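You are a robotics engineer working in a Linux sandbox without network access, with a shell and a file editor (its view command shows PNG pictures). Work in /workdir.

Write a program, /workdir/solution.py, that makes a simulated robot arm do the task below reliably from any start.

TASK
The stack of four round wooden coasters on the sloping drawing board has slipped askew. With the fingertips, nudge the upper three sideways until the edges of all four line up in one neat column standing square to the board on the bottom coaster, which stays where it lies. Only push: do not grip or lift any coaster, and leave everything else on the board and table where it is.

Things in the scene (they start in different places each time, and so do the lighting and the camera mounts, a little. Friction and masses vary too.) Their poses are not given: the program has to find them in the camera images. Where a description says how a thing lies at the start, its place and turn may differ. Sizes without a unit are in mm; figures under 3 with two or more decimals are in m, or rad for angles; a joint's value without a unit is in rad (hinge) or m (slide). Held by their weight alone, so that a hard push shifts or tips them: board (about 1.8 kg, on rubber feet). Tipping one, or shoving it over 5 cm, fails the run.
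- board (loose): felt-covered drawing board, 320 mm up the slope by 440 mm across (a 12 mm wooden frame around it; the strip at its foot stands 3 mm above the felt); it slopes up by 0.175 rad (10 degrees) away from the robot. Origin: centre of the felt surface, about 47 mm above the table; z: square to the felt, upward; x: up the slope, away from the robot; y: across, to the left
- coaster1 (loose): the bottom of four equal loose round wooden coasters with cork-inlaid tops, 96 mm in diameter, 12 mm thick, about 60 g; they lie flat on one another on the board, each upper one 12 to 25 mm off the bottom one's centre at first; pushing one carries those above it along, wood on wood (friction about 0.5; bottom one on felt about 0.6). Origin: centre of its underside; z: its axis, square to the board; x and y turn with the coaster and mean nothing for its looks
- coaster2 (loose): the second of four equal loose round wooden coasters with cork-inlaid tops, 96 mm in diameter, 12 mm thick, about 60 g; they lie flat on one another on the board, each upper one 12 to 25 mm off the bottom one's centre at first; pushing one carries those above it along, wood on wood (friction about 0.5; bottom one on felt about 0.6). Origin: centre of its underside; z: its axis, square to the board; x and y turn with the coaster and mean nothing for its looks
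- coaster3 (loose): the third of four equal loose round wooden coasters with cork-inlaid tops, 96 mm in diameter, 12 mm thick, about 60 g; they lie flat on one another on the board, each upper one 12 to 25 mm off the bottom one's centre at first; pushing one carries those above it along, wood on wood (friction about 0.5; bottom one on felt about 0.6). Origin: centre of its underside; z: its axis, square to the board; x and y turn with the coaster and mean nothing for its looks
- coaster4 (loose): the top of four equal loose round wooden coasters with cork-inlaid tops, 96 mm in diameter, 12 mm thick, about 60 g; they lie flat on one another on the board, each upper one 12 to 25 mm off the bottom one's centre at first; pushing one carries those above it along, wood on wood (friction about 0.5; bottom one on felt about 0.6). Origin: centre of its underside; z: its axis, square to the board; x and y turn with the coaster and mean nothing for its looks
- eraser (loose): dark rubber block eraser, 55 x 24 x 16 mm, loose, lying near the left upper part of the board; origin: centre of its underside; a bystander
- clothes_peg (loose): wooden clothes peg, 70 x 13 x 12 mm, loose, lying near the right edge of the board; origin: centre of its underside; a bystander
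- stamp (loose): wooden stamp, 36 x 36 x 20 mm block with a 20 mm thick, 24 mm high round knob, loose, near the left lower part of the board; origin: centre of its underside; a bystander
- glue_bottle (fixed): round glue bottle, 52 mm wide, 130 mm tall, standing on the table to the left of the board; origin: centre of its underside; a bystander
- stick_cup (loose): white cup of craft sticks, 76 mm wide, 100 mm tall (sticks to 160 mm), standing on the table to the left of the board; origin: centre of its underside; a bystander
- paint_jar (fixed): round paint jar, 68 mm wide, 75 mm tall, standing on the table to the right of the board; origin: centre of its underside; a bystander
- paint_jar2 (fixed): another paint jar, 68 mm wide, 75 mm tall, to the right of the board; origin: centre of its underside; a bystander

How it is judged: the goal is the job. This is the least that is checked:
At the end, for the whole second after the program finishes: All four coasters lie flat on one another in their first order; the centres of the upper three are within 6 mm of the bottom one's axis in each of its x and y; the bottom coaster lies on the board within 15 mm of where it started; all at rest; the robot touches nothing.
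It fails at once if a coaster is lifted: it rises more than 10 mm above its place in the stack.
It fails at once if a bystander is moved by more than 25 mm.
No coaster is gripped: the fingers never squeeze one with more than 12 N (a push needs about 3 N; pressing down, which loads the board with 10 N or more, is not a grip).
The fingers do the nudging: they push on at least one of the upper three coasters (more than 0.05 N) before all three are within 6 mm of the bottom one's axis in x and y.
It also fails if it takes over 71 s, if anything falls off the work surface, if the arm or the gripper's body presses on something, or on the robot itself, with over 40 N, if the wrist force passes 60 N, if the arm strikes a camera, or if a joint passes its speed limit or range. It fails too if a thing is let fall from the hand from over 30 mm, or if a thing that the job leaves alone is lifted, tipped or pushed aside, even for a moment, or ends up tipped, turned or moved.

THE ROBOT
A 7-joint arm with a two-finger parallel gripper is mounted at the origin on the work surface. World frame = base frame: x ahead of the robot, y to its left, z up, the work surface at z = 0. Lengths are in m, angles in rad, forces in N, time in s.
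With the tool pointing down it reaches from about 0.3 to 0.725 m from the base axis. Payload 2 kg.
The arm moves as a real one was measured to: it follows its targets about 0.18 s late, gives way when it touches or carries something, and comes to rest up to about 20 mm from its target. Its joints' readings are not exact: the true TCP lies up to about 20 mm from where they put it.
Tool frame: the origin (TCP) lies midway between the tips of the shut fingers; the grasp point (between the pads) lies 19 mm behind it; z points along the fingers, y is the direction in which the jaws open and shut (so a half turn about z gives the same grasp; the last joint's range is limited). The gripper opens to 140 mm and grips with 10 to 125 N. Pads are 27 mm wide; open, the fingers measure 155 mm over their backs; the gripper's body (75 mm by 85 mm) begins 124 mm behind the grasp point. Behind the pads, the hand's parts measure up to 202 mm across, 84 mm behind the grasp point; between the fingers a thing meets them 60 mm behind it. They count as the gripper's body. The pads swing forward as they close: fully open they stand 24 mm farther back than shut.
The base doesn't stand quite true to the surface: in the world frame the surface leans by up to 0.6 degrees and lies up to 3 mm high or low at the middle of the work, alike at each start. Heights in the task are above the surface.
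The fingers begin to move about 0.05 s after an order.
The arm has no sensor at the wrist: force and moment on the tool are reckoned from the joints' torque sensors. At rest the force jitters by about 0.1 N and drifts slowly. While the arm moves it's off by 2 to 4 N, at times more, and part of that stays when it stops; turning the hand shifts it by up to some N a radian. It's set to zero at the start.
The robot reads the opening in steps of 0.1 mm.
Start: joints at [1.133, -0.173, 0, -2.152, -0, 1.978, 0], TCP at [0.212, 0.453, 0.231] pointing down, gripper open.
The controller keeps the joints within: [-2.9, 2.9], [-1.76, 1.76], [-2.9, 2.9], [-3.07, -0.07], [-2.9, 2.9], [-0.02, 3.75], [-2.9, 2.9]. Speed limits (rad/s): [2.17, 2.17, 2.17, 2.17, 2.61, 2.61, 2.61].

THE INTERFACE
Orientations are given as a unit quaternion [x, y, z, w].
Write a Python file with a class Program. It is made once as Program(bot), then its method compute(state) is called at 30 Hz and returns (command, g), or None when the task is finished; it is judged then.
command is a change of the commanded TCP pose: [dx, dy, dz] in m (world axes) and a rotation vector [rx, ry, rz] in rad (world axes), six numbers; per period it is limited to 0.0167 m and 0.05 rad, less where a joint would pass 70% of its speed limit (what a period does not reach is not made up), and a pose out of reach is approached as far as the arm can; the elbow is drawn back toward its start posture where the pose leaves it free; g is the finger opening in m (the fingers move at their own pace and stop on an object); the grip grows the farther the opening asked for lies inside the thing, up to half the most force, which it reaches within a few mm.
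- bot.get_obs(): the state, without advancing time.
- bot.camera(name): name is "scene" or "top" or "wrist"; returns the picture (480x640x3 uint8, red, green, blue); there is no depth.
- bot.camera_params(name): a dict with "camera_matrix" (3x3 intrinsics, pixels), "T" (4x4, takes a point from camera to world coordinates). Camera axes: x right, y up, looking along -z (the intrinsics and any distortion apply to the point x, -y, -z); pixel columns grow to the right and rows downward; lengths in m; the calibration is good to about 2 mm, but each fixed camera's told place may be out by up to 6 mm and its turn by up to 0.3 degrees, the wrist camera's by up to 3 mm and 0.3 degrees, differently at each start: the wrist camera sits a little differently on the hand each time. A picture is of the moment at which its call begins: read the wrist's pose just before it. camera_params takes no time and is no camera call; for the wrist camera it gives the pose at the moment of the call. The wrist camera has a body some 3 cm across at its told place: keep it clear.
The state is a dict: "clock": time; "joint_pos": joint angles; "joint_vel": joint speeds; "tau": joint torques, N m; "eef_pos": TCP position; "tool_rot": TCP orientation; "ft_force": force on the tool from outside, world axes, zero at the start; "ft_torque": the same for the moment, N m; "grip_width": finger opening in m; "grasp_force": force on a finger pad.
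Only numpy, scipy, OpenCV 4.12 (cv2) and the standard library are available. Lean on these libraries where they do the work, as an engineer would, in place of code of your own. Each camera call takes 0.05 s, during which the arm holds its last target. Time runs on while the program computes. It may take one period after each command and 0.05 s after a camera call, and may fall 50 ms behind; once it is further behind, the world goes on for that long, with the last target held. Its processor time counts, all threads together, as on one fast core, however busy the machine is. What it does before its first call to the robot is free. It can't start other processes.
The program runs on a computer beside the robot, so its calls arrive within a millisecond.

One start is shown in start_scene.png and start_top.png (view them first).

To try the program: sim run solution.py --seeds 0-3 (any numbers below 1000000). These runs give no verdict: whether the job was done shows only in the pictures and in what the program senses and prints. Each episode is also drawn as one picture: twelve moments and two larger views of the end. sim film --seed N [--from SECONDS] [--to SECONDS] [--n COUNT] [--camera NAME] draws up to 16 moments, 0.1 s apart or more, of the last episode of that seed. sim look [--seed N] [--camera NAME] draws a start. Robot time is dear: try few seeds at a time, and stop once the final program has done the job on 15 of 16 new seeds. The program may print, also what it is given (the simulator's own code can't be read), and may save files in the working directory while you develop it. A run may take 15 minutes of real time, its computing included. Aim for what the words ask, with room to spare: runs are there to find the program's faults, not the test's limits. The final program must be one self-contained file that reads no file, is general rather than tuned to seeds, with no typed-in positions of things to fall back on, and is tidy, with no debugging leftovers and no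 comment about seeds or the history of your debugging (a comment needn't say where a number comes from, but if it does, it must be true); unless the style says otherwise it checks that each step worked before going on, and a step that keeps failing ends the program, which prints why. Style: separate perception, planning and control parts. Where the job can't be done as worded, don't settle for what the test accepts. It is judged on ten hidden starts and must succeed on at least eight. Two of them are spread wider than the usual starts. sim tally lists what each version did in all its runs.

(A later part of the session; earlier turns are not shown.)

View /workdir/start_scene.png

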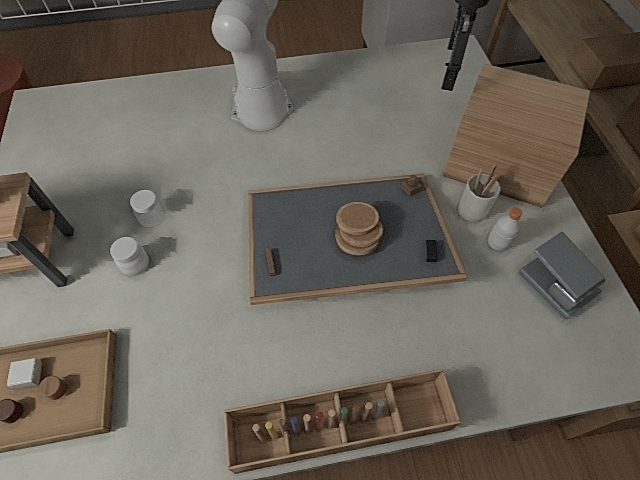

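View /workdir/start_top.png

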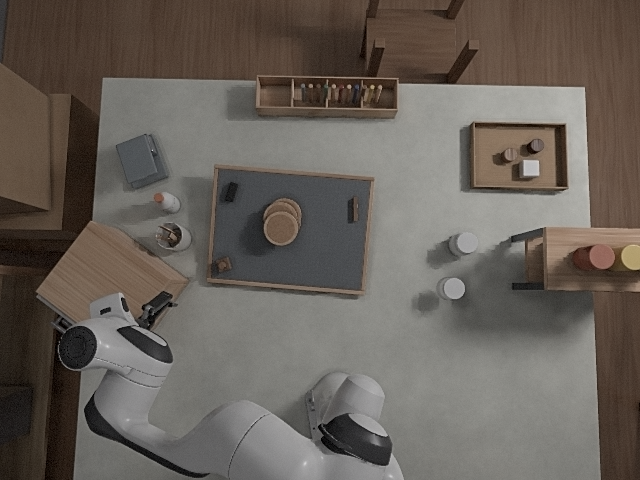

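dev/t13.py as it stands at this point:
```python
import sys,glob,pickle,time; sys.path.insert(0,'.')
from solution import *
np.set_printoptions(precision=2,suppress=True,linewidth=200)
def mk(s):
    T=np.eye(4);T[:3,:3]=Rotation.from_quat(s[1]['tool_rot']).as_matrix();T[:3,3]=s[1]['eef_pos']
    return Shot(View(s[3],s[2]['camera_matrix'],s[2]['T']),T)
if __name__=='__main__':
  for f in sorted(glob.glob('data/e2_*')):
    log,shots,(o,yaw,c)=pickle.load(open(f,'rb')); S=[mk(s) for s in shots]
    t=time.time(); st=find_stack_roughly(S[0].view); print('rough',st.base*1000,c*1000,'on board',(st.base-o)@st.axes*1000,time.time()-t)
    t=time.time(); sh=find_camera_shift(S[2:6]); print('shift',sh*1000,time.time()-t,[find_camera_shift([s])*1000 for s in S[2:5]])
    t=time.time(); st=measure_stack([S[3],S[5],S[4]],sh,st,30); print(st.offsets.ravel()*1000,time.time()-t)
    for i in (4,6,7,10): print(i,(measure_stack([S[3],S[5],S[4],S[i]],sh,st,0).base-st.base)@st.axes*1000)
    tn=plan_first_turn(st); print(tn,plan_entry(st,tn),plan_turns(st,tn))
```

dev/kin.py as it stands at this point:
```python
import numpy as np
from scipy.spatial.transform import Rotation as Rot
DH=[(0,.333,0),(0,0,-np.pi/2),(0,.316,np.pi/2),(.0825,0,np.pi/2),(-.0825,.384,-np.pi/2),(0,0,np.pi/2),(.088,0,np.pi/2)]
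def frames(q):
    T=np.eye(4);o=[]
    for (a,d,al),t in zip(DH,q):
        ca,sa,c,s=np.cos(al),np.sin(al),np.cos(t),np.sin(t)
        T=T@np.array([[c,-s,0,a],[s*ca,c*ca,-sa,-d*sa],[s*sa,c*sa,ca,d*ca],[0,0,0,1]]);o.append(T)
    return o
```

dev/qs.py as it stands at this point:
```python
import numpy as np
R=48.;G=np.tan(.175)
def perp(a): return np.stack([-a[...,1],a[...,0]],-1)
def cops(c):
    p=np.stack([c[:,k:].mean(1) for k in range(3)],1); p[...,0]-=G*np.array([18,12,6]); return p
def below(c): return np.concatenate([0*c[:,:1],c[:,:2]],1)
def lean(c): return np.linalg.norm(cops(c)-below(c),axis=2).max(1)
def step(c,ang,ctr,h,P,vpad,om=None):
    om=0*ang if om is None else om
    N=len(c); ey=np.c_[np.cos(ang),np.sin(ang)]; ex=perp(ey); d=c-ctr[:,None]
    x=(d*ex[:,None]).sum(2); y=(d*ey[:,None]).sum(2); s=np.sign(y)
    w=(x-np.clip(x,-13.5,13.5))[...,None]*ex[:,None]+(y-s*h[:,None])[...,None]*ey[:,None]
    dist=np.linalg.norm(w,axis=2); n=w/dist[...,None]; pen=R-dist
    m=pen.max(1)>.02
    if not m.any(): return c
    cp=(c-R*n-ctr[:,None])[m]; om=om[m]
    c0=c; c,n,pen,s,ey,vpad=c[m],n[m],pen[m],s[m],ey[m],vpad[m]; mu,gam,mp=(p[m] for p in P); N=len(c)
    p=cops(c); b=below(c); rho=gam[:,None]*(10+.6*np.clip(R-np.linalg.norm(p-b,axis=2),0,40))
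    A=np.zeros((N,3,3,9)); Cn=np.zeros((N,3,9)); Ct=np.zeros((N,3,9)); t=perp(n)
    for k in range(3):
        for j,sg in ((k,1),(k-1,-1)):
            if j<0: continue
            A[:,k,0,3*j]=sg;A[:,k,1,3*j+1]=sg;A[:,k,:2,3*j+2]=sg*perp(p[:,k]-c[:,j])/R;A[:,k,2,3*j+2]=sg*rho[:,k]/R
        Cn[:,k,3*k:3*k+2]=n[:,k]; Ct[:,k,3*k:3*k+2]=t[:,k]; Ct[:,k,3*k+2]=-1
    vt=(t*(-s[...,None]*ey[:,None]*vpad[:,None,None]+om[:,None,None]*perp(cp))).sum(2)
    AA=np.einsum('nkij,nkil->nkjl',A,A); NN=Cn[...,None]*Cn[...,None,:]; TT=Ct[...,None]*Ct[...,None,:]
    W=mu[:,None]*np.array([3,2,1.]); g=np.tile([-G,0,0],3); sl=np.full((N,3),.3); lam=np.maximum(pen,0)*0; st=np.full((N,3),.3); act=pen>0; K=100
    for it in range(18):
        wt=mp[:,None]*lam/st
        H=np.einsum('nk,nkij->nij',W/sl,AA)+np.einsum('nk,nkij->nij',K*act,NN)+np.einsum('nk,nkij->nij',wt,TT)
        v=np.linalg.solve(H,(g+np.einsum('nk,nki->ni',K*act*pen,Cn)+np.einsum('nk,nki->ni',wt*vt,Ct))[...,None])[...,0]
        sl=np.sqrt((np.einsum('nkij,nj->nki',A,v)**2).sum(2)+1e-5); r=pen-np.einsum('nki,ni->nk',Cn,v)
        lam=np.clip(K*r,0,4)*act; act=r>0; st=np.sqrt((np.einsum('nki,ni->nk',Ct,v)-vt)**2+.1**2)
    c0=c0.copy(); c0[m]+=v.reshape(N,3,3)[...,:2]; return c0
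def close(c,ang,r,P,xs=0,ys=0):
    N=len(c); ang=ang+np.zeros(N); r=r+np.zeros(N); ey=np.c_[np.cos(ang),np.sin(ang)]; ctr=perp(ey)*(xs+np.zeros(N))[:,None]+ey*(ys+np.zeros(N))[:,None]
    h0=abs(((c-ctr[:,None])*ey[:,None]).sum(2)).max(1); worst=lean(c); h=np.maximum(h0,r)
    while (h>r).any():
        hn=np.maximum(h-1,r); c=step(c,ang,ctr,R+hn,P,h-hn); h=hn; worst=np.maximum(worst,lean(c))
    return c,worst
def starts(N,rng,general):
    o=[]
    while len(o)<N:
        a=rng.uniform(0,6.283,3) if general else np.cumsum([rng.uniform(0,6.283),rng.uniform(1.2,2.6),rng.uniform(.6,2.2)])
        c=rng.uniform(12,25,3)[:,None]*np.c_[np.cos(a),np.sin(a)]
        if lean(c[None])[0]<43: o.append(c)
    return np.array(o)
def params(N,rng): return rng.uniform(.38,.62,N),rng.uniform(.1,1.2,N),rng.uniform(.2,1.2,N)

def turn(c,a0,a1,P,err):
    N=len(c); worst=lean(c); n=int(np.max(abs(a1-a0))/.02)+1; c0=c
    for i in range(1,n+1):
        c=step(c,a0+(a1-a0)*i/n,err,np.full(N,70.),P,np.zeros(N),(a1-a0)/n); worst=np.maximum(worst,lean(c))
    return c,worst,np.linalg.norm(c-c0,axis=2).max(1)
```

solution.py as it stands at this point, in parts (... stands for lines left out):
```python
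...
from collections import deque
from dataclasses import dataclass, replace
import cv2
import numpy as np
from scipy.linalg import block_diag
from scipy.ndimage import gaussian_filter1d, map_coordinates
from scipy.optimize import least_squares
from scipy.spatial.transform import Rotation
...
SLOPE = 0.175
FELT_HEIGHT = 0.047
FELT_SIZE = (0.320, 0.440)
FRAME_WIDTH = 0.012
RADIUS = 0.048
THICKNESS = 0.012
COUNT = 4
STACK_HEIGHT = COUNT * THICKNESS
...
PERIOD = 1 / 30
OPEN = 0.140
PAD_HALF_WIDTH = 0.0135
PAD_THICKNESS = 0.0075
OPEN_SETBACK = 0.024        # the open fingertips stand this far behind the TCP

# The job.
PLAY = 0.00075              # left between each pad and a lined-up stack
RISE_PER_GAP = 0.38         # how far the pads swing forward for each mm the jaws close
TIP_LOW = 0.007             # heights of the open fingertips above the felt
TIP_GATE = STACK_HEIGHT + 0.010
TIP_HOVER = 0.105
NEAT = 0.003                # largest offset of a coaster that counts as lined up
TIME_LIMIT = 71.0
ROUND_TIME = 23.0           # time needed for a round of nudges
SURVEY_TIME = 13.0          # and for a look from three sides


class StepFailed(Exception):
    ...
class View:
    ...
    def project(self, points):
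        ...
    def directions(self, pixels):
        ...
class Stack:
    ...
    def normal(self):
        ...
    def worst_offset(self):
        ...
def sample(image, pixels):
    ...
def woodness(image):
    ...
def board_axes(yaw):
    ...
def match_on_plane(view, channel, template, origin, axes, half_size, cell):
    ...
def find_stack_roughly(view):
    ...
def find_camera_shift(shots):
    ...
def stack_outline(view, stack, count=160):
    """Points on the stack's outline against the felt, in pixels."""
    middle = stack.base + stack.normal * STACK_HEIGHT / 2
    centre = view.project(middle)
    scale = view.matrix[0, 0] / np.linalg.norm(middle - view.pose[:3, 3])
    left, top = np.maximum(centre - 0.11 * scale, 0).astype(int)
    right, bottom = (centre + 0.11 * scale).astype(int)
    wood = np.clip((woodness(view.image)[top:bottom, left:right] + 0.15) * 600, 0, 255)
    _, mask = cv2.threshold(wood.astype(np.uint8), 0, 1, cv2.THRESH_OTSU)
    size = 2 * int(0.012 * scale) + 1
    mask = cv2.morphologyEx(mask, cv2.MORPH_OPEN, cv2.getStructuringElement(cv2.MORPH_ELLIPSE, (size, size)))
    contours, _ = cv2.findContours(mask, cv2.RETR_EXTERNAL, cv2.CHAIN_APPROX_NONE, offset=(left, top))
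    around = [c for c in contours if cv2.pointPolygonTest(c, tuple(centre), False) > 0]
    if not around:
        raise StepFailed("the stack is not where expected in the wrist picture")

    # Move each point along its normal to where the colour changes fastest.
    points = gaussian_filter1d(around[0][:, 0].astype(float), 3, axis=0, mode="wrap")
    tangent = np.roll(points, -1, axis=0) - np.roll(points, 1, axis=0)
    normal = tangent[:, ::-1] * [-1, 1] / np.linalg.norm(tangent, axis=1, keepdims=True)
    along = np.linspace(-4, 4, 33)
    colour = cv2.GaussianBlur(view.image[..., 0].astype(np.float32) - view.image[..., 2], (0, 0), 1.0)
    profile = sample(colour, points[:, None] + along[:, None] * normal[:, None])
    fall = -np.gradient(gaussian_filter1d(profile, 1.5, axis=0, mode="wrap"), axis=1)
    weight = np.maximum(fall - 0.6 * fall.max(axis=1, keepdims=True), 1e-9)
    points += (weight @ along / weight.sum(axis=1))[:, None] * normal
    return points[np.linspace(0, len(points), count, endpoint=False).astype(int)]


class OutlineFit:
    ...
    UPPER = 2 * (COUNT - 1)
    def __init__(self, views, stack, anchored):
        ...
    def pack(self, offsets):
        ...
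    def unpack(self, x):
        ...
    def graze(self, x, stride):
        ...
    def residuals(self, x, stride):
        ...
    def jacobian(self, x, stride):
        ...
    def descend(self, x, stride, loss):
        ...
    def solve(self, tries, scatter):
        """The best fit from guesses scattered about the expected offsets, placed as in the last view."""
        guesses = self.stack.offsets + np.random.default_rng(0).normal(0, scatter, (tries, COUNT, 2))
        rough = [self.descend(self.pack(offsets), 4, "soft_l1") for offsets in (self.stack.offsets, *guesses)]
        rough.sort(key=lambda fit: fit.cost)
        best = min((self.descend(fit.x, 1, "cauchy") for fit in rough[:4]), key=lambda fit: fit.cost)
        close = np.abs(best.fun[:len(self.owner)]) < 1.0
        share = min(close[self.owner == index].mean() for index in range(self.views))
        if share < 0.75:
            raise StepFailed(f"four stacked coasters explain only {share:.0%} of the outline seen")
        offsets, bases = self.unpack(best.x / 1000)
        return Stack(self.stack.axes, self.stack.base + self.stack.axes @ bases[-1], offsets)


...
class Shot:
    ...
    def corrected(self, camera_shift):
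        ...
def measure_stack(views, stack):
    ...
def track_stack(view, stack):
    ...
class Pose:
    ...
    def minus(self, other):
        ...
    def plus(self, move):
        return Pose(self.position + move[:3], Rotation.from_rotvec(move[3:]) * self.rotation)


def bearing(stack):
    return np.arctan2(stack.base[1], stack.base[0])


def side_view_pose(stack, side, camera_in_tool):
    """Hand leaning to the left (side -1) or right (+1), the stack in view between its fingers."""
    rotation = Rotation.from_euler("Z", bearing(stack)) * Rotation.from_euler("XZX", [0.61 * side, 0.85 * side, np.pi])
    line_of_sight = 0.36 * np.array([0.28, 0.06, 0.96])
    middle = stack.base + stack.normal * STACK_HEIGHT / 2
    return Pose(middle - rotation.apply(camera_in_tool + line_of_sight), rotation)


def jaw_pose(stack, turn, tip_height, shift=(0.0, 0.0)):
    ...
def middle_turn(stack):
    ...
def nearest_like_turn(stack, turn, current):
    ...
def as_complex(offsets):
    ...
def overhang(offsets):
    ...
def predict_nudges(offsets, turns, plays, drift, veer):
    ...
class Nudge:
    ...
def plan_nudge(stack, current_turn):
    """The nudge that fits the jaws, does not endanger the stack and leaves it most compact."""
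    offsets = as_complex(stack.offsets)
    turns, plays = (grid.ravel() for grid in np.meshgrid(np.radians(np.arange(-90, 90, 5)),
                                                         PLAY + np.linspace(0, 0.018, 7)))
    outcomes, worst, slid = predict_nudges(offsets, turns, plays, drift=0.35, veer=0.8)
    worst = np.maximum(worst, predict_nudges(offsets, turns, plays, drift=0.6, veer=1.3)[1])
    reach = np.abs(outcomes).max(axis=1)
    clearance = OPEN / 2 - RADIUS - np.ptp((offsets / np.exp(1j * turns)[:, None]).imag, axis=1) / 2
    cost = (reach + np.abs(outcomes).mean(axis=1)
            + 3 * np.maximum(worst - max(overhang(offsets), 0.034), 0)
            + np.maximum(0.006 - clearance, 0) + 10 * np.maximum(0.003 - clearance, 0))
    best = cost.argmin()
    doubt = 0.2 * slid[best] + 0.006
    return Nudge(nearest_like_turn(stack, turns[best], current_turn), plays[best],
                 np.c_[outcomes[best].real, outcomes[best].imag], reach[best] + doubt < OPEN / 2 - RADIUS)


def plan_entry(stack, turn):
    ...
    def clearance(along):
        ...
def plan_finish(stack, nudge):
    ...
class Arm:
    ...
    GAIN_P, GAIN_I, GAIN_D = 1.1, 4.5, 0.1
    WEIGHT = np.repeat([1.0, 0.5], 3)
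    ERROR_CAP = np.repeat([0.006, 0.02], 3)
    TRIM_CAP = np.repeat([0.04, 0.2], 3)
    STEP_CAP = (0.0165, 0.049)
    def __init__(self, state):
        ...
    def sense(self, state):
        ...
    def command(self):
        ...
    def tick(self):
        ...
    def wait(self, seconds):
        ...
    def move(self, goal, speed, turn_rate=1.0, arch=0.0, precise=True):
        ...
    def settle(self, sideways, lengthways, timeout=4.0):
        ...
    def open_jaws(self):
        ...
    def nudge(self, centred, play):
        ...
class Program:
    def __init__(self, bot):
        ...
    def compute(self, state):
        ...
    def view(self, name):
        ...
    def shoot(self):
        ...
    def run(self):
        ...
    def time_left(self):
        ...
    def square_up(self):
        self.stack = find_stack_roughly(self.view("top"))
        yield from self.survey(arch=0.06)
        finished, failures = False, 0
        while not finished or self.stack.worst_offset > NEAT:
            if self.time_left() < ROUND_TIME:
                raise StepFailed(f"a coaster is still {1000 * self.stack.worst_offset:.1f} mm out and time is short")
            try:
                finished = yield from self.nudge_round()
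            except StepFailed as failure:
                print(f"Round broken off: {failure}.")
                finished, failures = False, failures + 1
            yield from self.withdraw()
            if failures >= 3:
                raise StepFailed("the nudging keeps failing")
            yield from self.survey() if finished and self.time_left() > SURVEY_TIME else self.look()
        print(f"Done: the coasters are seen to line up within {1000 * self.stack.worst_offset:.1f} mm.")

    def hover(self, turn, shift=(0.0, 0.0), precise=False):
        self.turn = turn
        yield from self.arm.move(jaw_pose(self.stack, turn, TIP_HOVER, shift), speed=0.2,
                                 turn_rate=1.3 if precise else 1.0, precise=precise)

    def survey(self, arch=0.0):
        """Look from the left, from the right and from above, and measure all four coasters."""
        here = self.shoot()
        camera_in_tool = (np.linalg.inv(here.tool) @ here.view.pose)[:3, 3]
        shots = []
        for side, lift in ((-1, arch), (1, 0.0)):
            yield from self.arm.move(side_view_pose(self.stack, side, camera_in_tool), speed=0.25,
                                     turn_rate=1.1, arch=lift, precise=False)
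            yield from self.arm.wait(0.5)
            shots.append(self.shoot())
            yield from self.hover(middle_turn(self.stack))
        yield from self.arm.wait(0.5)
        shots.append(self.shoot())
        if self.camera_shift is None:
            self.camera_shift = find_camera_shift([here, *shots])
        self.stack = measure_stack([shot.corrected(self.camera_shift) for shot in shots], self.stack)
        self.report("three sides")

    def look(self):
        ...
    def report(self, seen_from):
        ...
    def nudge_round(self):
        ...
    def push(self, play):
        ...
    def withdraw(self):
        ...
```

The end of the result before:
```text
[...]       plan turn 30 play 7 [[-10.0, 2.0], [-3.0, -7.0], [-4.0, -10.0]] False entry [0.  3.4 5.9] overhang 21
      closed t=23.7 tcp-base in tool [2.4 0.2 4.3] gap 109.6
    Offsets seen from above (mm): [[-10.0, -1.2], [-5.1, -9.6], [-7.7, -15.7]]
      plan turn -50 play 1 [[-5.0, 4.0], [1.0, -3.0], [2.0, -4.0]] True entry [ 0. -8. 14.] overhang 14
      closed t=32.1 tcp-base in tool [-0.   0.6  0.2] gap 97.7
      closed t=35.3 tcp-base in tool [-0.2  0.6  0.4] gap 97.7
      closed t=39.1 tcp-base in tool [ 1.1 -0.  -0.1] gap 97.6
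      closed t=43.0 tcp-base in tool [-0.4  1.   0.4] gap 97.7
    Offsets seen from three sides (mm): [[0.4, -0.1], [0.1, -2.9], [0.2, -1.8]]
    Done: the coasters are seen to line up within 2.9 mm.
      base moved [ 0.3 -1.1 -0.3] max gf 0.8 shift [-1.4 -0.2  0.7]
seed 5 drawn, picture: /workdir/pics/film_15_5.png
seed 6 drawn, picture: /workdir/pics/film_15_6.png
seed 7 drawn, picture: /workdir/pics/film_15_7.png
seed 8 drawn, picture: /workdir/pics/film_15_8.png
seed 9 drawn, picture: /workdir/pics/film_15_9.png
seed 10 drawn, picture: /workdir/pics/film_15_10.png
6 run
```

```bash
cd /workdir; cat > dev/refit.py <<'E'
import sys,glob,pickle,time; sys.path.insert(0,'.'); sys.path.insert(0,'dev')
from solution import *
from t13 import mk
np.set_printoptions(precision=1,suppress=True,linewidth=200)
def overlay(views,st,x,fit):
    off,bases=fit.unpack(x/1000); row=[]
    for v,b in zip(views,bases):
        u=v.project(st.base+.024*st.normal).astype(int)-150; im=cv2.resize(cv2.getRectSubPix(np.ascontiguousarray(v.image[...,::-1]),(300,300),tuple(u+149.5)),None,fx=2,fy=2)
        a=np.linspace(0,6.283,60)
        for j,col in enumerate(((0,0,255),(0,255,0),(255,0,0),(0,255,255))):
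            P=st.base+(np.c_[off[j,0]+RADIUS*np.cos(a),off[j,1]+RADIUS*np.sin(a),0*a+(j+(j>0))*THICKNESS]+b)@st.axes.T
            for p in (v.project(P)-u)*2+.5: cv2.circle(im,tuple(np.round(p).astype(int)),1,col,-1)
        for p in (stack_outline(v,st)-u)*2+.5: cv2.circle(im,tuple(np.round(p).astype(int)),1,(255,0,255),-1)
        row.append(im)
    return np.hstack(row)
def best(fit,st,n,sc):
    g=st.offsets+np.random.default_rng(0).normal(0,sc,(n,4,2)); r=sorted([fit.descend(fit.pack(o),4,'soft_l1') for o in g],key=lambda r:r.cost)
    print(np.array([x.cost for x in r[:14]])); b=min((fit.descend(x.x,1,'cauchy') for x in r[:4]),key=lambda r:r.cost)
    print(b.cost,b.x,[(abs(b.fun[:len(fit.owner)])[fit.owner==i]<1).mean() for i in range(fit.views)]); return b
if __name__=='__main__':
  rows=[]
  for f in sorted(glob.glob('data/r_*'))[-6:]:
    log,views,stacks,extra=pickle.load(open(f,'rb')); S=[mk(v) for v in views]
    if len(views)>5 and len(rows)>=2 : continue
    sh=find_camera_shift(S[1:5]); st=Stack(stacks[0][1],stacks[0][3],stacks[0][2]); V=[s.corrected(sh) for s in (S[2:5] if len(views)==5 else S[-3:])]
    fit=OutlineFit(V,st,False); rows.append(overlay(V,st,best(fit,st,40,.012).x,fit))
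  cv2.imwrite('m.png',np.vstack(rows))
E
python3 dev/refit.py
```

View /workdir/m.png

```text
[26.1 26.1 26.1 26.1 26.1 26.1 26.1 26.1 26.1 26.1 26.1 26.1 26.1 26.1]
36.527344651079815 [ 10.1 -10.6   6.1  15.8 -11.6  16.2  13.1 -15.3   1.9   1.5 -13.5  -6.7   9.8 -13.6   1.3] [np.float64(0.71875), np.float64(1.0), np.float64(1.0)]
[4.8 4.8 4.8 4.8 4.8 4.8 4.8 4.8 4.8 4.8 4.9 4.9 5.2 5.2]
16.110033521167928 [-0.4 -0.5  1.1 -2.3  0.  -0.1 10.5  2.   2.4 -0.7 -3.7 -5.5  7.3  1.4  2.4] [np.float64(0.975), np.float64(1.0), np.float64(0.9625)]
```

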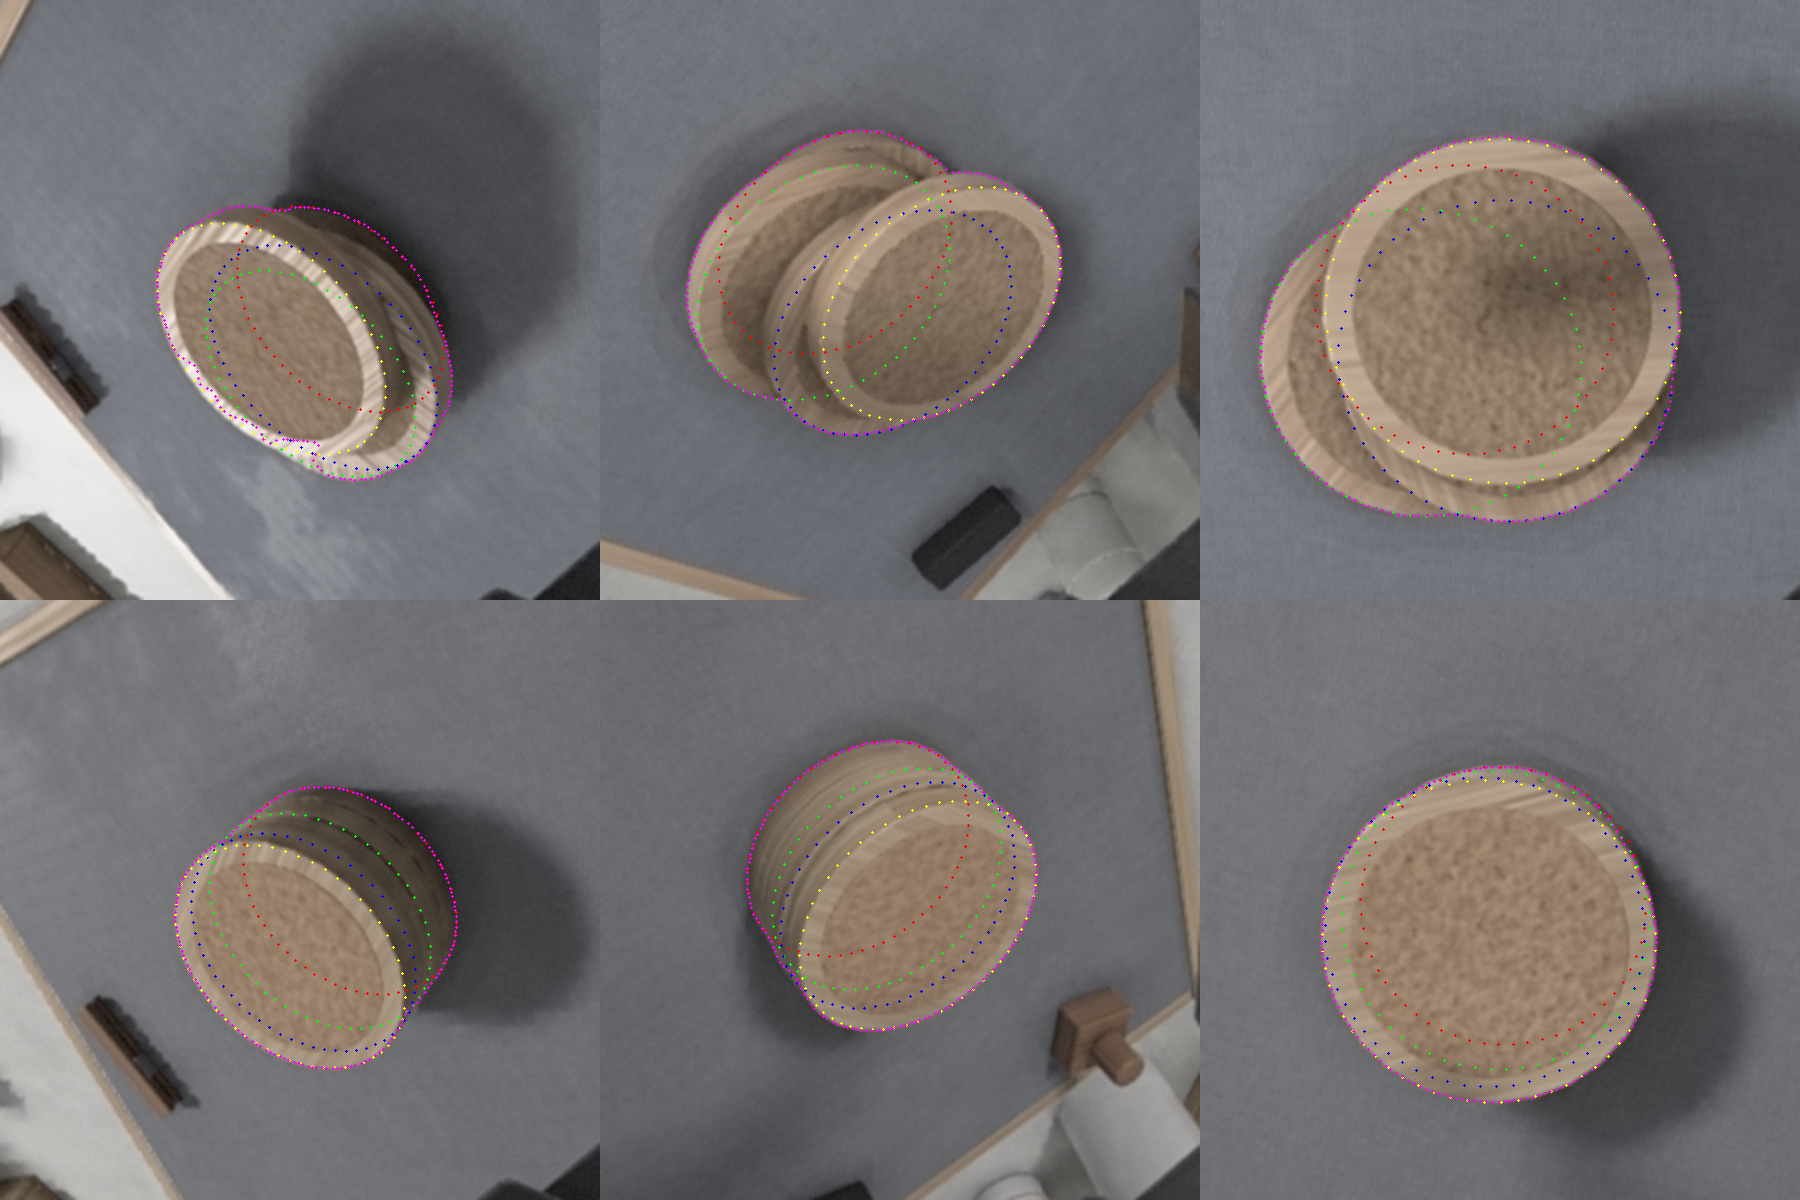

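```bash
cd /workdir; cat > dev/cal.py <<'E'
import sys; sys.path.insert(0,'dev')
from refit import *
D=[]
for f in sorted(glob.glob('data/r_*'))[1:]:
    log,views,stacks,extra=pickle.load(open(f,'rb'))
    for i in range(1,len(stacks)-2,2):
        if not stacks[i+1][2].any(): break
        t=stacks[i+1][0]; L=[l for l in log if t-1<l[0]['clock']<t]; l=min(L,key=lambda l:l[3]); x=Rotation.from_quat(l[2]).as_matrix()[:,0]@stacks[i][1]
        D.append((as_complex(stacks[i][2]),np.arctan2(x[1],x[0]),l[3]/2-RADIUS,as_complex(stacks[i+2][2])))
print(len(D))
def err(d,v): return np.array([predict_nudges(o,np.array([t]),np.array([p]),d,v)[0][0,1:]-a[1:] for o,t,p,a in D])*1000
for d in (.3,.4,.5,.6,.7): print(d,[(v,round(float(np.sqrt((abs(err(d,v))**2).mean())),1),round(float(abs(err(d,v)).max()),1)) for v in (.4,.8,1.2,1.6)])
for (o,t,p,a),e in zip(D,err(.5,1.)): print('%4.0f'%np.degrees(t),'overhang %.0f -> %.0f pred %.0f'%(1000*overhang(o),1000*overhang(a),1000*overhang(predict_nudges(o,np.array([t]),np.array([p]),.5,1.)[0][0])),e)
E
python3 dev/cal.py
cat > dev/thr.py <<'E'
import sys; sys.path.insert(0,'dev')
from refit import *
src=open('solution.py').read()
for k in (1,.8,.65,.5):
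    ns={'__name__':'solution'}
    exec(src.replace("_, mask = cv2.threshold(wood.astype(np.uint8), 0, 1, cv2.THRESH_OTSU)","thr, _ = cv2.threshold(wood.astype(np.uint8), 0, 1, cv2.THRESH_OTSU); fl=np.median(wood[wood<thr]); mask=(wood>fl+%g*(thr-fl)).astype(np.uint8)"%k),ns)
    out=[]
    for f in sorted(glob.glob('data/r_*'))[1:]:
        log,views,stacks,extra=pickle.load(open(f,'rb')); S=[mk(v) for v in views]; sh=find_camera_shift(S[1:5]); st=Stack(stacks[0][1],stacks[0][3],stacks[0][2])
        for V in ([S[2:5],S[-3:]] if len(S)>5 else [S[2:5]]):
            fit=ns['OutlineFit']([s.corrected(sh) for s in V],st,False); g=np.random.default_rng(0).normal(0,.012,(14,4,2))
            b=fit.descend(min((fit.descend(fit.pack(o),4,'soft_l1') for o in g),key=lambda r:r.cost).x,1,'cauchy'); out.append(min((abs(b.fun[:480])[fit.owner==i]<1).mean() for i in range(3)))
    print(k,np.round(np.array(out)*100))
E
python3 dev/thr.py
```

```text
17
0.3 [(0.4, 5.7, 20.6), (0.8, 6.4, 22.4), (1.2, 7.3, 24.4), (1.6, 8.4, 27.0)]
0.4 [(0.4, 4.7, 16.6), (0.8, 5.2, 18.2), (1.2, 5.9, 20.0), (1.6, 6.8, 21.9)]
0.5 [(0.4, 4.2, 12.5), (0.8, 4.5, 14.1), (1.2, 5.0, 15.7), (1.6, 5.6, 17.5)]
0.6 [(0.4, 4.3, 9.1), (0.8, 4.4, 10.0), (1.2, 4.7, 11.6), (1.6, 5.1, 13.2)]
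0.7 [(0.4, 5.1, 12.9), (0.8, 5.1, 13.8), (1.2, 5.1, 14.5), (1.6, 5.3, 14.9)]
 -15 overhang 21 -> 13 pred 16 [4. +0.5j 4.5-0.j  9.1-1.1j]
 -90 overhang 13 -> 3 pred 6 [-1.+1.2j  1.-2.9j -1.+1.8j]
  60 overhang 37 -> 32 pred 26 [-0.4-0.7j -1.7-1.9j  2. +3.4j]
 -60 overhang 32 -> 13 pred 13 [-0.5+0.9j  0.7-0.6j -1.3+3.2j]
  60 overhang 13 -> 3 pred 11 [-0.9-3.6j  0.4+2.8j -3.2-7.6j]
 -10 overhang 25 -> 15 pred 12 [ 6.3+0.4j  7.3-0.6j 14.8-2.j ]
  85 overhang 15 -> 3 pred 4 [-0.9-1.2j  0.6-2.1j -0.7+0.2j]
 -30 overhang 30 -> 13 pred 13 [-1.1-0.3j -1. -0.2j  2.7+2.4j]
  75 overhang 13 -> 3 pred 11 [ 0.6+5.1j -0.1-3.5j -1.1-6.9j]
  45 overhang 39 -> 32 pred 31 [ 0.5+1.5j -4.2-3.8j -3.5-4.j ]
 105 overhang 32 -> 14 pred 13 [-1. +1.1j -0.7+0.1j -1.1+2.3j]
  50 overhang 14 -> 3 pred 13 [-0.3-6.3j -0.2+5.7j -1.3-7.4j]
   5 overhang 30 -> 18 pred 14 [-2.6+0.j   5.2+3.3j  7.8+2.9j]
 -80 overhang 18 -> 3 pred 4 [-1.1+1.9j -0.7-0.2j  0.4+2.1j]
 -55 overhang 25 -> 21 pred 23 [2.2-0.2j 3.1-2.6j 3.3-2.1j]
  30 overhang 21 -> 14 pred 13 [-1.6+2.3j  0.9+1.7j  0.1+3.5j]
 -50 overhang 14 -> 3 pred 8 [-5.1+4.9j  0.8-2.1j  1.5-2.9j]
1 [100.  98.  92.  98.  74.  96.  96.  95. 100.  96.  99.  85.  94.  88.  96.]
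0.8 [100.  98.  96.  99.  89.  96.  98.  98. 100.  96.  99.  87.  99.  87. 100.]
0.65 [100.  98.  99.  99.  92.  97.  97.  97. 100.  88.  99.  87.  98.  87. 100.]
0.5 [100.  98.  91.  99.  96.  98.  98.  98. 100.  87. 100.  86.  99.  87. 100.]
```

```bash
cd /workdir; python3 - <<'E'
s=open('solution.py').read()
s=s.replace('''    _, mask = cv2.threshold(wood.astype(np.uint8), 0, 1, cv2.THRESH_OTSU)
''','''    split, _ = cv2.threshold(wood.astype(np.uint8), 0, 1, cv2.THRESH_OTSU)
    felt = np.median(wood[wood <= split])
    mask = (wood > felt + 0.75 * (split - felt)).astype(np.uint8)       # glare pales the wood
''')
s=s.replace('''        share = min(close[self.owner == index].mean() for index in range(self.views))
        if share < 0.75:
            raise StepFailed(f"four stacked coasters explain only {share:.0%} of the outline seen")
''','''        shares = close.reshape(self.views, -1).mean(axis=1)
        if shares.mean() < 0.7 or shares.min() < 0.4:
            raise StepFailed(f"four stacked coasters explain only {shares.min():.0%} of the outline seen")
''')
s=s.replace('''drift=0.35, veer=0.8)
    worst = np.maximum(worst, predict_nudges(offsets, turns, plays, drift=0.6, veer=1.3)[1])
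''','''drift=0.5, veer=0.7)
    for drift in (0.2, 0.9):            # the friction is not known
        worst = np.maximum(worst, predict_nudges(offsets, turns, plays, drift, veer=1.3)[1])
''')
s=s.replace("doubt = 0.2 * slid[best] + 0.006","doubt = 0.006 + slid[best] * (0.15 + 0.25 * abs(np.cos(turns[best])))")
s=s.replace("NEAT = 0.003                #","NEAT = 0.0035               #")
s=s.replace('''def side_view_pose(stack, side, camera_in_tool):''','''def side_view_pose(stack, side, lean, camera_in_tool):''').replace('''    rotation = Rotation.from_euler("Z", bearing(stack)) * Rotation.from_euler("XZX", [0.61 * side, 0.85 * side, np.pi])
''','''    rotation = (Rotation.from_euler("Z", bearing(stack))
                * Rotation.from_euler("XZX", [lean * side, 0.85 * side, np.pi]))
''')
s=s.replace("yield from self.survey(arch=0.06)\n","yield from self.observe(self.survey(arch=0.06))\n")
s=s.replace("            yield from self.survey() if finished and self.time_left() > SURVEY_TIME else self.look()\n","""            thorough = finished and self.time_left() > SURVEY_TIME
            yield from self.observe(self.survey() if thorough else self.look())
""")
s=s.replace('''    def survey(self, arch=0.0):''','''    def observe(self, first_try):
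        """Run a way of looking at the stack; if it fails, look once more from other angles."""
        try:
            yield from first_try
        except StepFailed as failure:
            if self.time_left() < SURVEY_TIME:
                raise
            print(f"Looking again: {failure}.")
            yield from self.survey(lean=0.48)

    def survey(self, lean=0.61, arch=0.0):''').replace("side_view_pose(self.stack, side, camera_in_tool), speed","side_view_pose(self.stack, side, lean, camera_in_tool), speed")
open('solution.py','w').write(s)
E
sed -i 's/rng.uniform(.38,.62,N)/rng.uniform(.27,.6,N)/' dev/qs.py; OMP_NUM_THREADS=1 python3 dev/q4.py v | cut -c1-220
```

```text
37.332165005753325
   [np.float64(0.33), np.float64(0.1), np.float64(0.88)]
   ([[12, 6], [-24, 5], [-17, -12]], -80, 1, [[0, 5], [-2, 9], [3, -10]])
   ([[-8, 28], [-1, 0], [4, -18]], -35, 4, [[-18, 19], [-9, 2], [-1, -4]])
   ([[-26, 20], [-8, 1], [7, -10]], -90, 1, [[-1, 17], [1, -4], [1, -15]])
   ([[-1, 11], [1, -10], [2, -24]], -30, 1, [[-7, 5], [-4, 1], [-1, 0]])
   ([[-17, 9], [2, -2], [13, -8]], -80, 1, [[-2, 9], [1, -2], [2, -9]])
   ([[-2, 8], [2, -5], [3, -13]], -10, 4, [[-4, 5], [-3, -3], [-4, -3]])
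43.10050036484691
   [np.float64(0.3), np.float64(0.1), np.float64(0.25)]
   ([[-12, 22], [-12, -16], [2, -18]], -50, 1, [[-14, 20], [-1, 0], [4, -4]])
   ([[-27, 23], [0, -1], [5, -4]], 80, 4, [[-2, 12], [2, -12], [1, -14]])
   ([[-1, 28], [-5, -9], [-6, -15]], -55, 1, [[-13, 21], [-3, 3], [-1, -1]])
   ([[-23, 25], [2, -4], [5, -8]], 80, 4, [[-1, 15], [2, -12], [1, -16]])
   ([[-1, 29], [-6, -10], [-7, -15]], -60, 1, [[-11, 26], [-1, 0], [0, -2]])
   ([[-22, 27], [2, -5], [5, -9]], 80, 4, [[-1, 18], [2, -13], [0, -19]])
43.94156853083902
   [np.float64(0.33), np.float64(0.22), np.float64(0.23)]
   ([[20, 11], [-21, 11], [-16, -10]], 60, 13, [[20, 13], [-14, 2], [-8, -20]])
   ([[11, 25], [-14, 1], [-12, -21]], -75, 1, [[-4, 21], [-2, 4], [4, -18]])
   ([[-13, 33], [-1, 2], [4, -19]], 70, 10, [[-3, 24], [8, -6], [2, -26]])
   ([[-2, 33], [-3, 0], [-6, -22]], -60, 1, [[-12, 29], [-3, 4], [4, -8]])
   ([[-16, 33], [-3, 3], [7, -15]], 75, 4, [[1, 24], [2, -7], [-2, -22]])
   ([[1, 33], [-4, 1], [-6, -20]], -60, 1, [[-12, 28], [-4, 6], [3, -7]])
41.53698641113486
   [np.float64(0.53), np.float64(0.13), np.float64(0.42)]
   ([[15, -7], [-3, 25], [-19, -12]], 80, 1, [[0, -5], [2, 18], [-4, -20]])
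   ([[0, -3], [2, 27], [-3, -14]], -50, 4, [[1, -2], [-11, 20], [-4, -1]])
   ([[0, -3], [-11, 20], [2, -8]], 80, 1, [[0, -3], [2, 14], [-2, -13]])
   ([[0, -3], [1, 13], [-2, -15]], -30, 4, [[1, -3], [-4, 7], [-6, -1]])
   ([[0, -3], [-4, 7], [-3, -2]], 70, 1, [[0, -3], [0, 3], [-1, -4]])
(0, 0) looks [  0   8 285 182  21   1   3] reach at low [ 6.5  9.5 12.3 36.6] clear [5.7 5.8] shift [ 0. 35. 45.] >44 0.2% max 47.7 growth [0.  0.7 8.2] bump>1 1.0% final [ 1.4  1.9 40.8]
(0, 1) looks [  0   6 281 183  24   2   4] reach at low [ 6.5  9.8 13.5 27.1] clear [5.7 5.8] shift [ 0. 35. 45.] >44 0.0% max 43.0 growth [0.  1.1 1.9] bump>1 0.6% final [ 1.4  1.7 22.6]
(1, 2) looks [  0  57 295 123  19   3   3] reach at low [ 6.  10.5 13.1 20.8] clear [5.7 5.8] shift [ 0. 35. 45.] >44 0.0% max 42.6 growth [0.  1.7 3.4] bump>1 1.6% final [ 1.4  6.5 29. ]
(1, 3) looks [  0  62 289 126  19   3   1] reach at low [ 6.1 10.3 13.2 15.5] clear [5.7 5.8] shift [ 0. 35. 40.] >44 0.0% max 42.9 growth [0.  1.6 4.2] bump>1 1.4% final [ 1.4  2.4 17.2]
```

```bash
cd /workdir; cat > dev/clear.py <<'E'
import sys,glob,pickle,numpy as np; sys.path.insert(0,'dev')
from kin import *
pts=np.array([[x,s*y,z] for s in(1,-1) for x in (-.02,.02) for y,z in((.078,-.024),(.09,-.07),(.101,-.103),(.043,-.143))]+[[-.09,-.019,-.21]])
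for f in sorted(glob.glob('data/r_*'))[-int(sys.argv[1]):]:
    log,views,stacks,extra=pickle.load(open(f,'rb')); b=stacks[0][3]; B=stacks[0][1]
    P=np.concatenate([l[0]['eef_pos']+Rot.from_quat(l[0]['tool_rot']).apply(pts) for l in log]); r=np.linalg.norm((P-b)[:,:2],axis=1); L=(P-b)@B
    q=np.array([l[0]['joint_pos'] for l in log])
    print(b[:2].round(2),'min z beyond .18/.21: %.3f %.3f'%(P[r>.18,2].min(),P[r>.21,2].min()),'max radius below 55mm: %.3f'%np.linalg.norm(L[L[:,2]<.055,:2],axis=1).max(initial=0),'q4 %.2f q6 %.2f q7 %.2f %.2f q3 %.2f'%(q[:,3].min(),q[:,5].max(),q[:,6].min(),q[:,6].max(),q[:,2].min()))
E
python3 dev/clear.py 8; cat solution.py dev/wrap.py > dev/try.py; sim run dev/try.py --seeds 8; sim run dev/try.py --seeds 11-14
```

```text
[0.5  0.02] min z beyond .18/.21: 0.155 0.176 max radius below 55mm: 0.087 q4 -2.60 q6 2.75 q7 -1.63 1.94 q3 -1.05
[0.48 0.16] min z beyond .18/.21: 0.145 0.179 max radius below 55mm: 0.121 q4 -2.55 q6 2.75 q7 -1.62 1.71 q3 -0.90
[0.56 0.08] min z beyond .18/.21: 0.151 0.175 max radius below 55mm: 0.000 q4 -2.35 q6 2.46 q7 -1.57 1.51 q3 -0.50
[0.47 0.12] min z beyond .18/.21: 0.153 0.175 max radius below 55mm: 0.090 q4 -2.61 q6 2.76 q7 -1.65 2.09 q3 -1.11
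[0.53 0.12] min z beyond .18/.21: 0.147 0.169 max radius below 55mm: 0.105 q4 -2.42 q6 2.69 q7 -1.58 2.02 q3 -0.62
[0.47 0.03] min z beyond .18/.21: 0.159 0.178 max radius below 55mm: 0.115 q4 -2.66 q6 2.77 q7 -1.68 1.72 q3 -1.60
[0.53 0.06] min z beyond .18/.21: 0.154 0.174 max radius below 55mm: 0.092 q4 -2.52 q6 2.75 q7 -1.60 1.65 q3 -0.73
[ 0.52 -0.01] min z beyond .18/.21: 0.153 0.170 max radius below 55mm: 0.117 q4 -2.50 q6 2.74 q7 -1.61 1.77 q3 -0.84
seed 8: ran (45.84 s, 0.88 s of it while the program computed)
  peaks (forces smoothed over 0.04 s; joint_speed as a share of its limit): {'wrist_N': 3.34, 'joint_speed': 0.71}
  printed:
    Offsets seen from three sides (mm): [[10.5, -11.0], [6.2, 15.7], [-11.3, 16.2]]
      plan turn 55 play 1 [[-2.0, -5.0], [4.0, 7.0], [-4.0, -5.0]] False entry [-25.    1.9   6. ] overhang 31
      closed t=16.0 tcp-base in tool [ 1.2 -0.2 -0.1] gap 97.7
    Offsets seen from above (mm): [[-0.8, -4.5], [7.4, 9.6], [0.3, -0.3]]
      plan turn -45 play 4 [[-1.0, -4.0], [-0.0, 6.0], [-5.0, 0.0]] True entry [ 0.   4.1 14.1] overhang 13
      closed t=24.7 tcp-base in tool [-0.  -0.7  1.7] gap 103.6
      closed t=27.8 tcp-base in tool [ 0.2 -0.   0.5] gap 97.8
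      closed t=31.5 tcp-base in tool [1.4 0.4 0.1] gap 97.8
      closed t=35.4 tcp-base in tool [-0.4  0.4  0.2] gap 97.6
    Offsets seen from three sides (mm): [[-0.5, -0.2], [-0.5, -2.5], [-0.5, -2.1]]
    Done: the coasters are seen to line up within 2.6 mm.
      base moved [ 0.1 -1.7  1.8] max gf 2.1 shift [-0.9  1.   2.2]
seed 8 drawn, picture: /workdir/pics/film_16_8.png
1 run
seed 11: ran (43.06 s, 0.96 s of it while the program computed)
  peaks (forces smoothed over 0.04 s; joint_speed as a share of its limit): {'wrist_N': 1.38, 'joint_speed': 0.72}
  printed:
    Offsets seen from three sides (mm): [[-12.0, -16.5], [8.8, -13.0], [10.9, 10.2]]
      plan turn -20 play 4 [[-12.0, 0.0], [7.0, 2.0], [-9.0, 7.0]] False entry [-30.   -3.2   6.6] overhang 25
      closed t=16.1 tcp-base in tool [ 0.9 -0.4  2.2] gap 103.6
    Offsets seen from above (mm): [[-12.6, 0.7], [4.4, 1.5], [-15.5, 10.1]]
      plan turn 75 play 1 [[-2.0, -3.0], [1.0, -0.0], [-1.0, 1.0]] True entry [ 0.   6.8 11.3] overhang 23
      closed t=24.8 tcp-base in tool [-0.7 -0.6  0.5] gap 97.8
      closed t=28.4 tcp-base in tool [ 0.5 -0.8  0.1] gap 97.7
      closed t=32.2 tcp-base in tool [-1.   0.8  0.2] gap 97.7
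    Offsets seen from three sides (mm): [[-0.8, -1.6], [0.3, -0.6], [-0.5, -0.2]]
    Done: the coasters are seen to line up within 1.8 mm.
      base moved [ 1.1  0.1 -1.5] max gf 0.5 shift [-2.6  3.1  0.9]
seed 12: ran (43.03 s, 0.83 s of it while the program computed)
  peaks (forces smoothed over 0.04 s; joint_speed as a share of its limit): {'wrist_N': 1.75, 'joint_speed': 0.72}
  printed:
    Offsets seen from three sides (mm): [[-9.7, -19.5], [17.3, -4.9], [19.6, 3.0]]
      plan turn -35 play 4 [[-4.0, -2.0], [4.0, 2.0], [-1.0, 5.0]] False entry [-25.   -3.9   6.4] overhang 32
      closed t=16.0 tcp-base in tool [-0.   0.4  2.3] gap 103.6
    Offsets seen from above (mm): [[-4.0, -2.6], [3.4, 0.8], [-2.5, 5.3]]
      plan turn 75 play 1 [[-2.0, -3.0], [1.0, 1.0], [0.0, 3.0]] True entry [ 0.   0.3 18.6] overhang 8
      closed t=24.8 tcp-base in tool [ 0.5 -0.3  0.1] gap 97.7
      closed t=28.4 tcp-base in tool [ 0.4 -0.3  0.1] gap 97.7
      closed t=32.2 tcp-base in tool [-0.8  1.   0.2] gap 97.7
    Offsets seen from three sides (mm): [[-1.0, -2.1], [-0.0, 0.6], [-0.6, -0.5]]
    Done: the coasters are seen to line up within 2.3 mm.
      base moved [ 1.4 -0.2 -1.3] max gf 1.0 shift [0.7 1.4 3.8]
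seed 13: ran (43.77 s, 0.9 s of it while the program computed)
  peaks (forces smoothed over 0.04 s; joint_speed as a share of its limit): {'wrist_N': 1.93, 'joint_speed': 0.72}
  printed:
    Offsets seen from three sides (mm): [[-19.9, -11.8], [10.9, -16.3], [16.8, 8.8]]
      plan turn -35 play 4 [[-13.0, 4.0], [11.0, -3.0], [-5.0, 8.0]] False entry [40.  -2.1  6.1] overhang 33
      closed t=16.5 tcp-base in tool [0.1 0.8 2.5] gap 103.6
    Offsets seen from above (mm): [[-12.9, 2.7], [11.8, -5.5], [-5.7, 6.8]]
      plan turn 80 play 1 [[-1.0, -0.0], [-0.0, -5.0], [-0.0, 3.0]] True entry [0.  0.3 9.1] overhang 22
      closed t=25.4 tcp-base in tool [0.4 0.4 0.3] gap 97.7
      closed t=29.1 tcp-base in tool [ 0.5 -0.3  0.2] gap 97.7
      closed t=32.9 tcp-base in tool [-0.9  0.2  0.1] gap 97.7
    Offsets seen from three sides (mm): [[0.2, -1.9], [-0.9, -1.7], [-0.7, -0.1]]
    Done: the coasters are seen to line up within 1.9 mm.
      base moved [ 1.9 -0.2 -1.1] max gf 1.1 shift [0.2 3.6 3.1]
seed 14: ran (52.61 s, 0.89 s of it while the program computed)
  peaks (forces smoothed over 0.04 s; joint_speed as a share of its limit): {'wrist_N': 1.43, 'joint_speed': 0.71}
  printed:
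    Offsets seen from three sides (mm): [[0.9, 16.4], [-18.0, 8.0], [-8.4, -17.8]]
      plan turn -70 play 1 [[-5.0, 15.0], [-5.0, 12.0], [4.0, -13.0]] False entry [ 0.  -3.9 11.6] overhang 27
      closed t=15.8 tcp-base in tool [-0.1 -0.7  0.2] gap 97.8
    Offsets seen from above (mm): [[-5.0, 15.0], [-7.2, 16.0], [2.2, -9.2]]
      plan turn 15 play 10 [[-6.0, 8.0], [-9.0, 8.0], [-5.0, -11.0]] False entry [0.  4.  8.6] overhang 27
      closed t=23.7 tcp-base in tool [3.7 0.9 7. ] gap 115.6
    Offsets seen from above (mm): [[-7.3, 6.3], [-8.9, 3.8], [-5.4, -15.4]]
      plan turn -40 play 1 [[-7.0, 6.0], [-8.0, 6.0], [-0.0, -1.0]] True entry [ 0.  -7.6 14.3] overhang 19
      closed t=31.6 tcp-base in tool [ 0.9 -0.   0.4] gap 97.6
      closed t=34.8 tcp-base in tool [-0.6 -0.4  0.3] gap 97.8
      closed t=38.5 tcp-base in tool [ 1.  -0.3  0.3] gap 97.8
      closed t=42.4 tcp-base in tool [0.1 0.2 0.3] gap 97.8
    Offsets seen from three sides (mm): [[-0.4, -1.0], [-0.0, -0.1], [-0.2, -2.2]]
    Done: the coasters are seen to line up within 2.2 mm.
      base moved [-0.4 -1.6 -2.8] max gf 0.8 shift [-1.4  2.4  2.4]
seed 11 drawn, picture: /workdir/pics/film_20_11.png
seed 12 drawn, picture: /workdir/pics/film_20_12.png
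seed 13 drawn, picture: /workdir/pics/film_20_13.png
seed 14 drawn, picture: /workdir/pics/film_20_14.png
4 run
```

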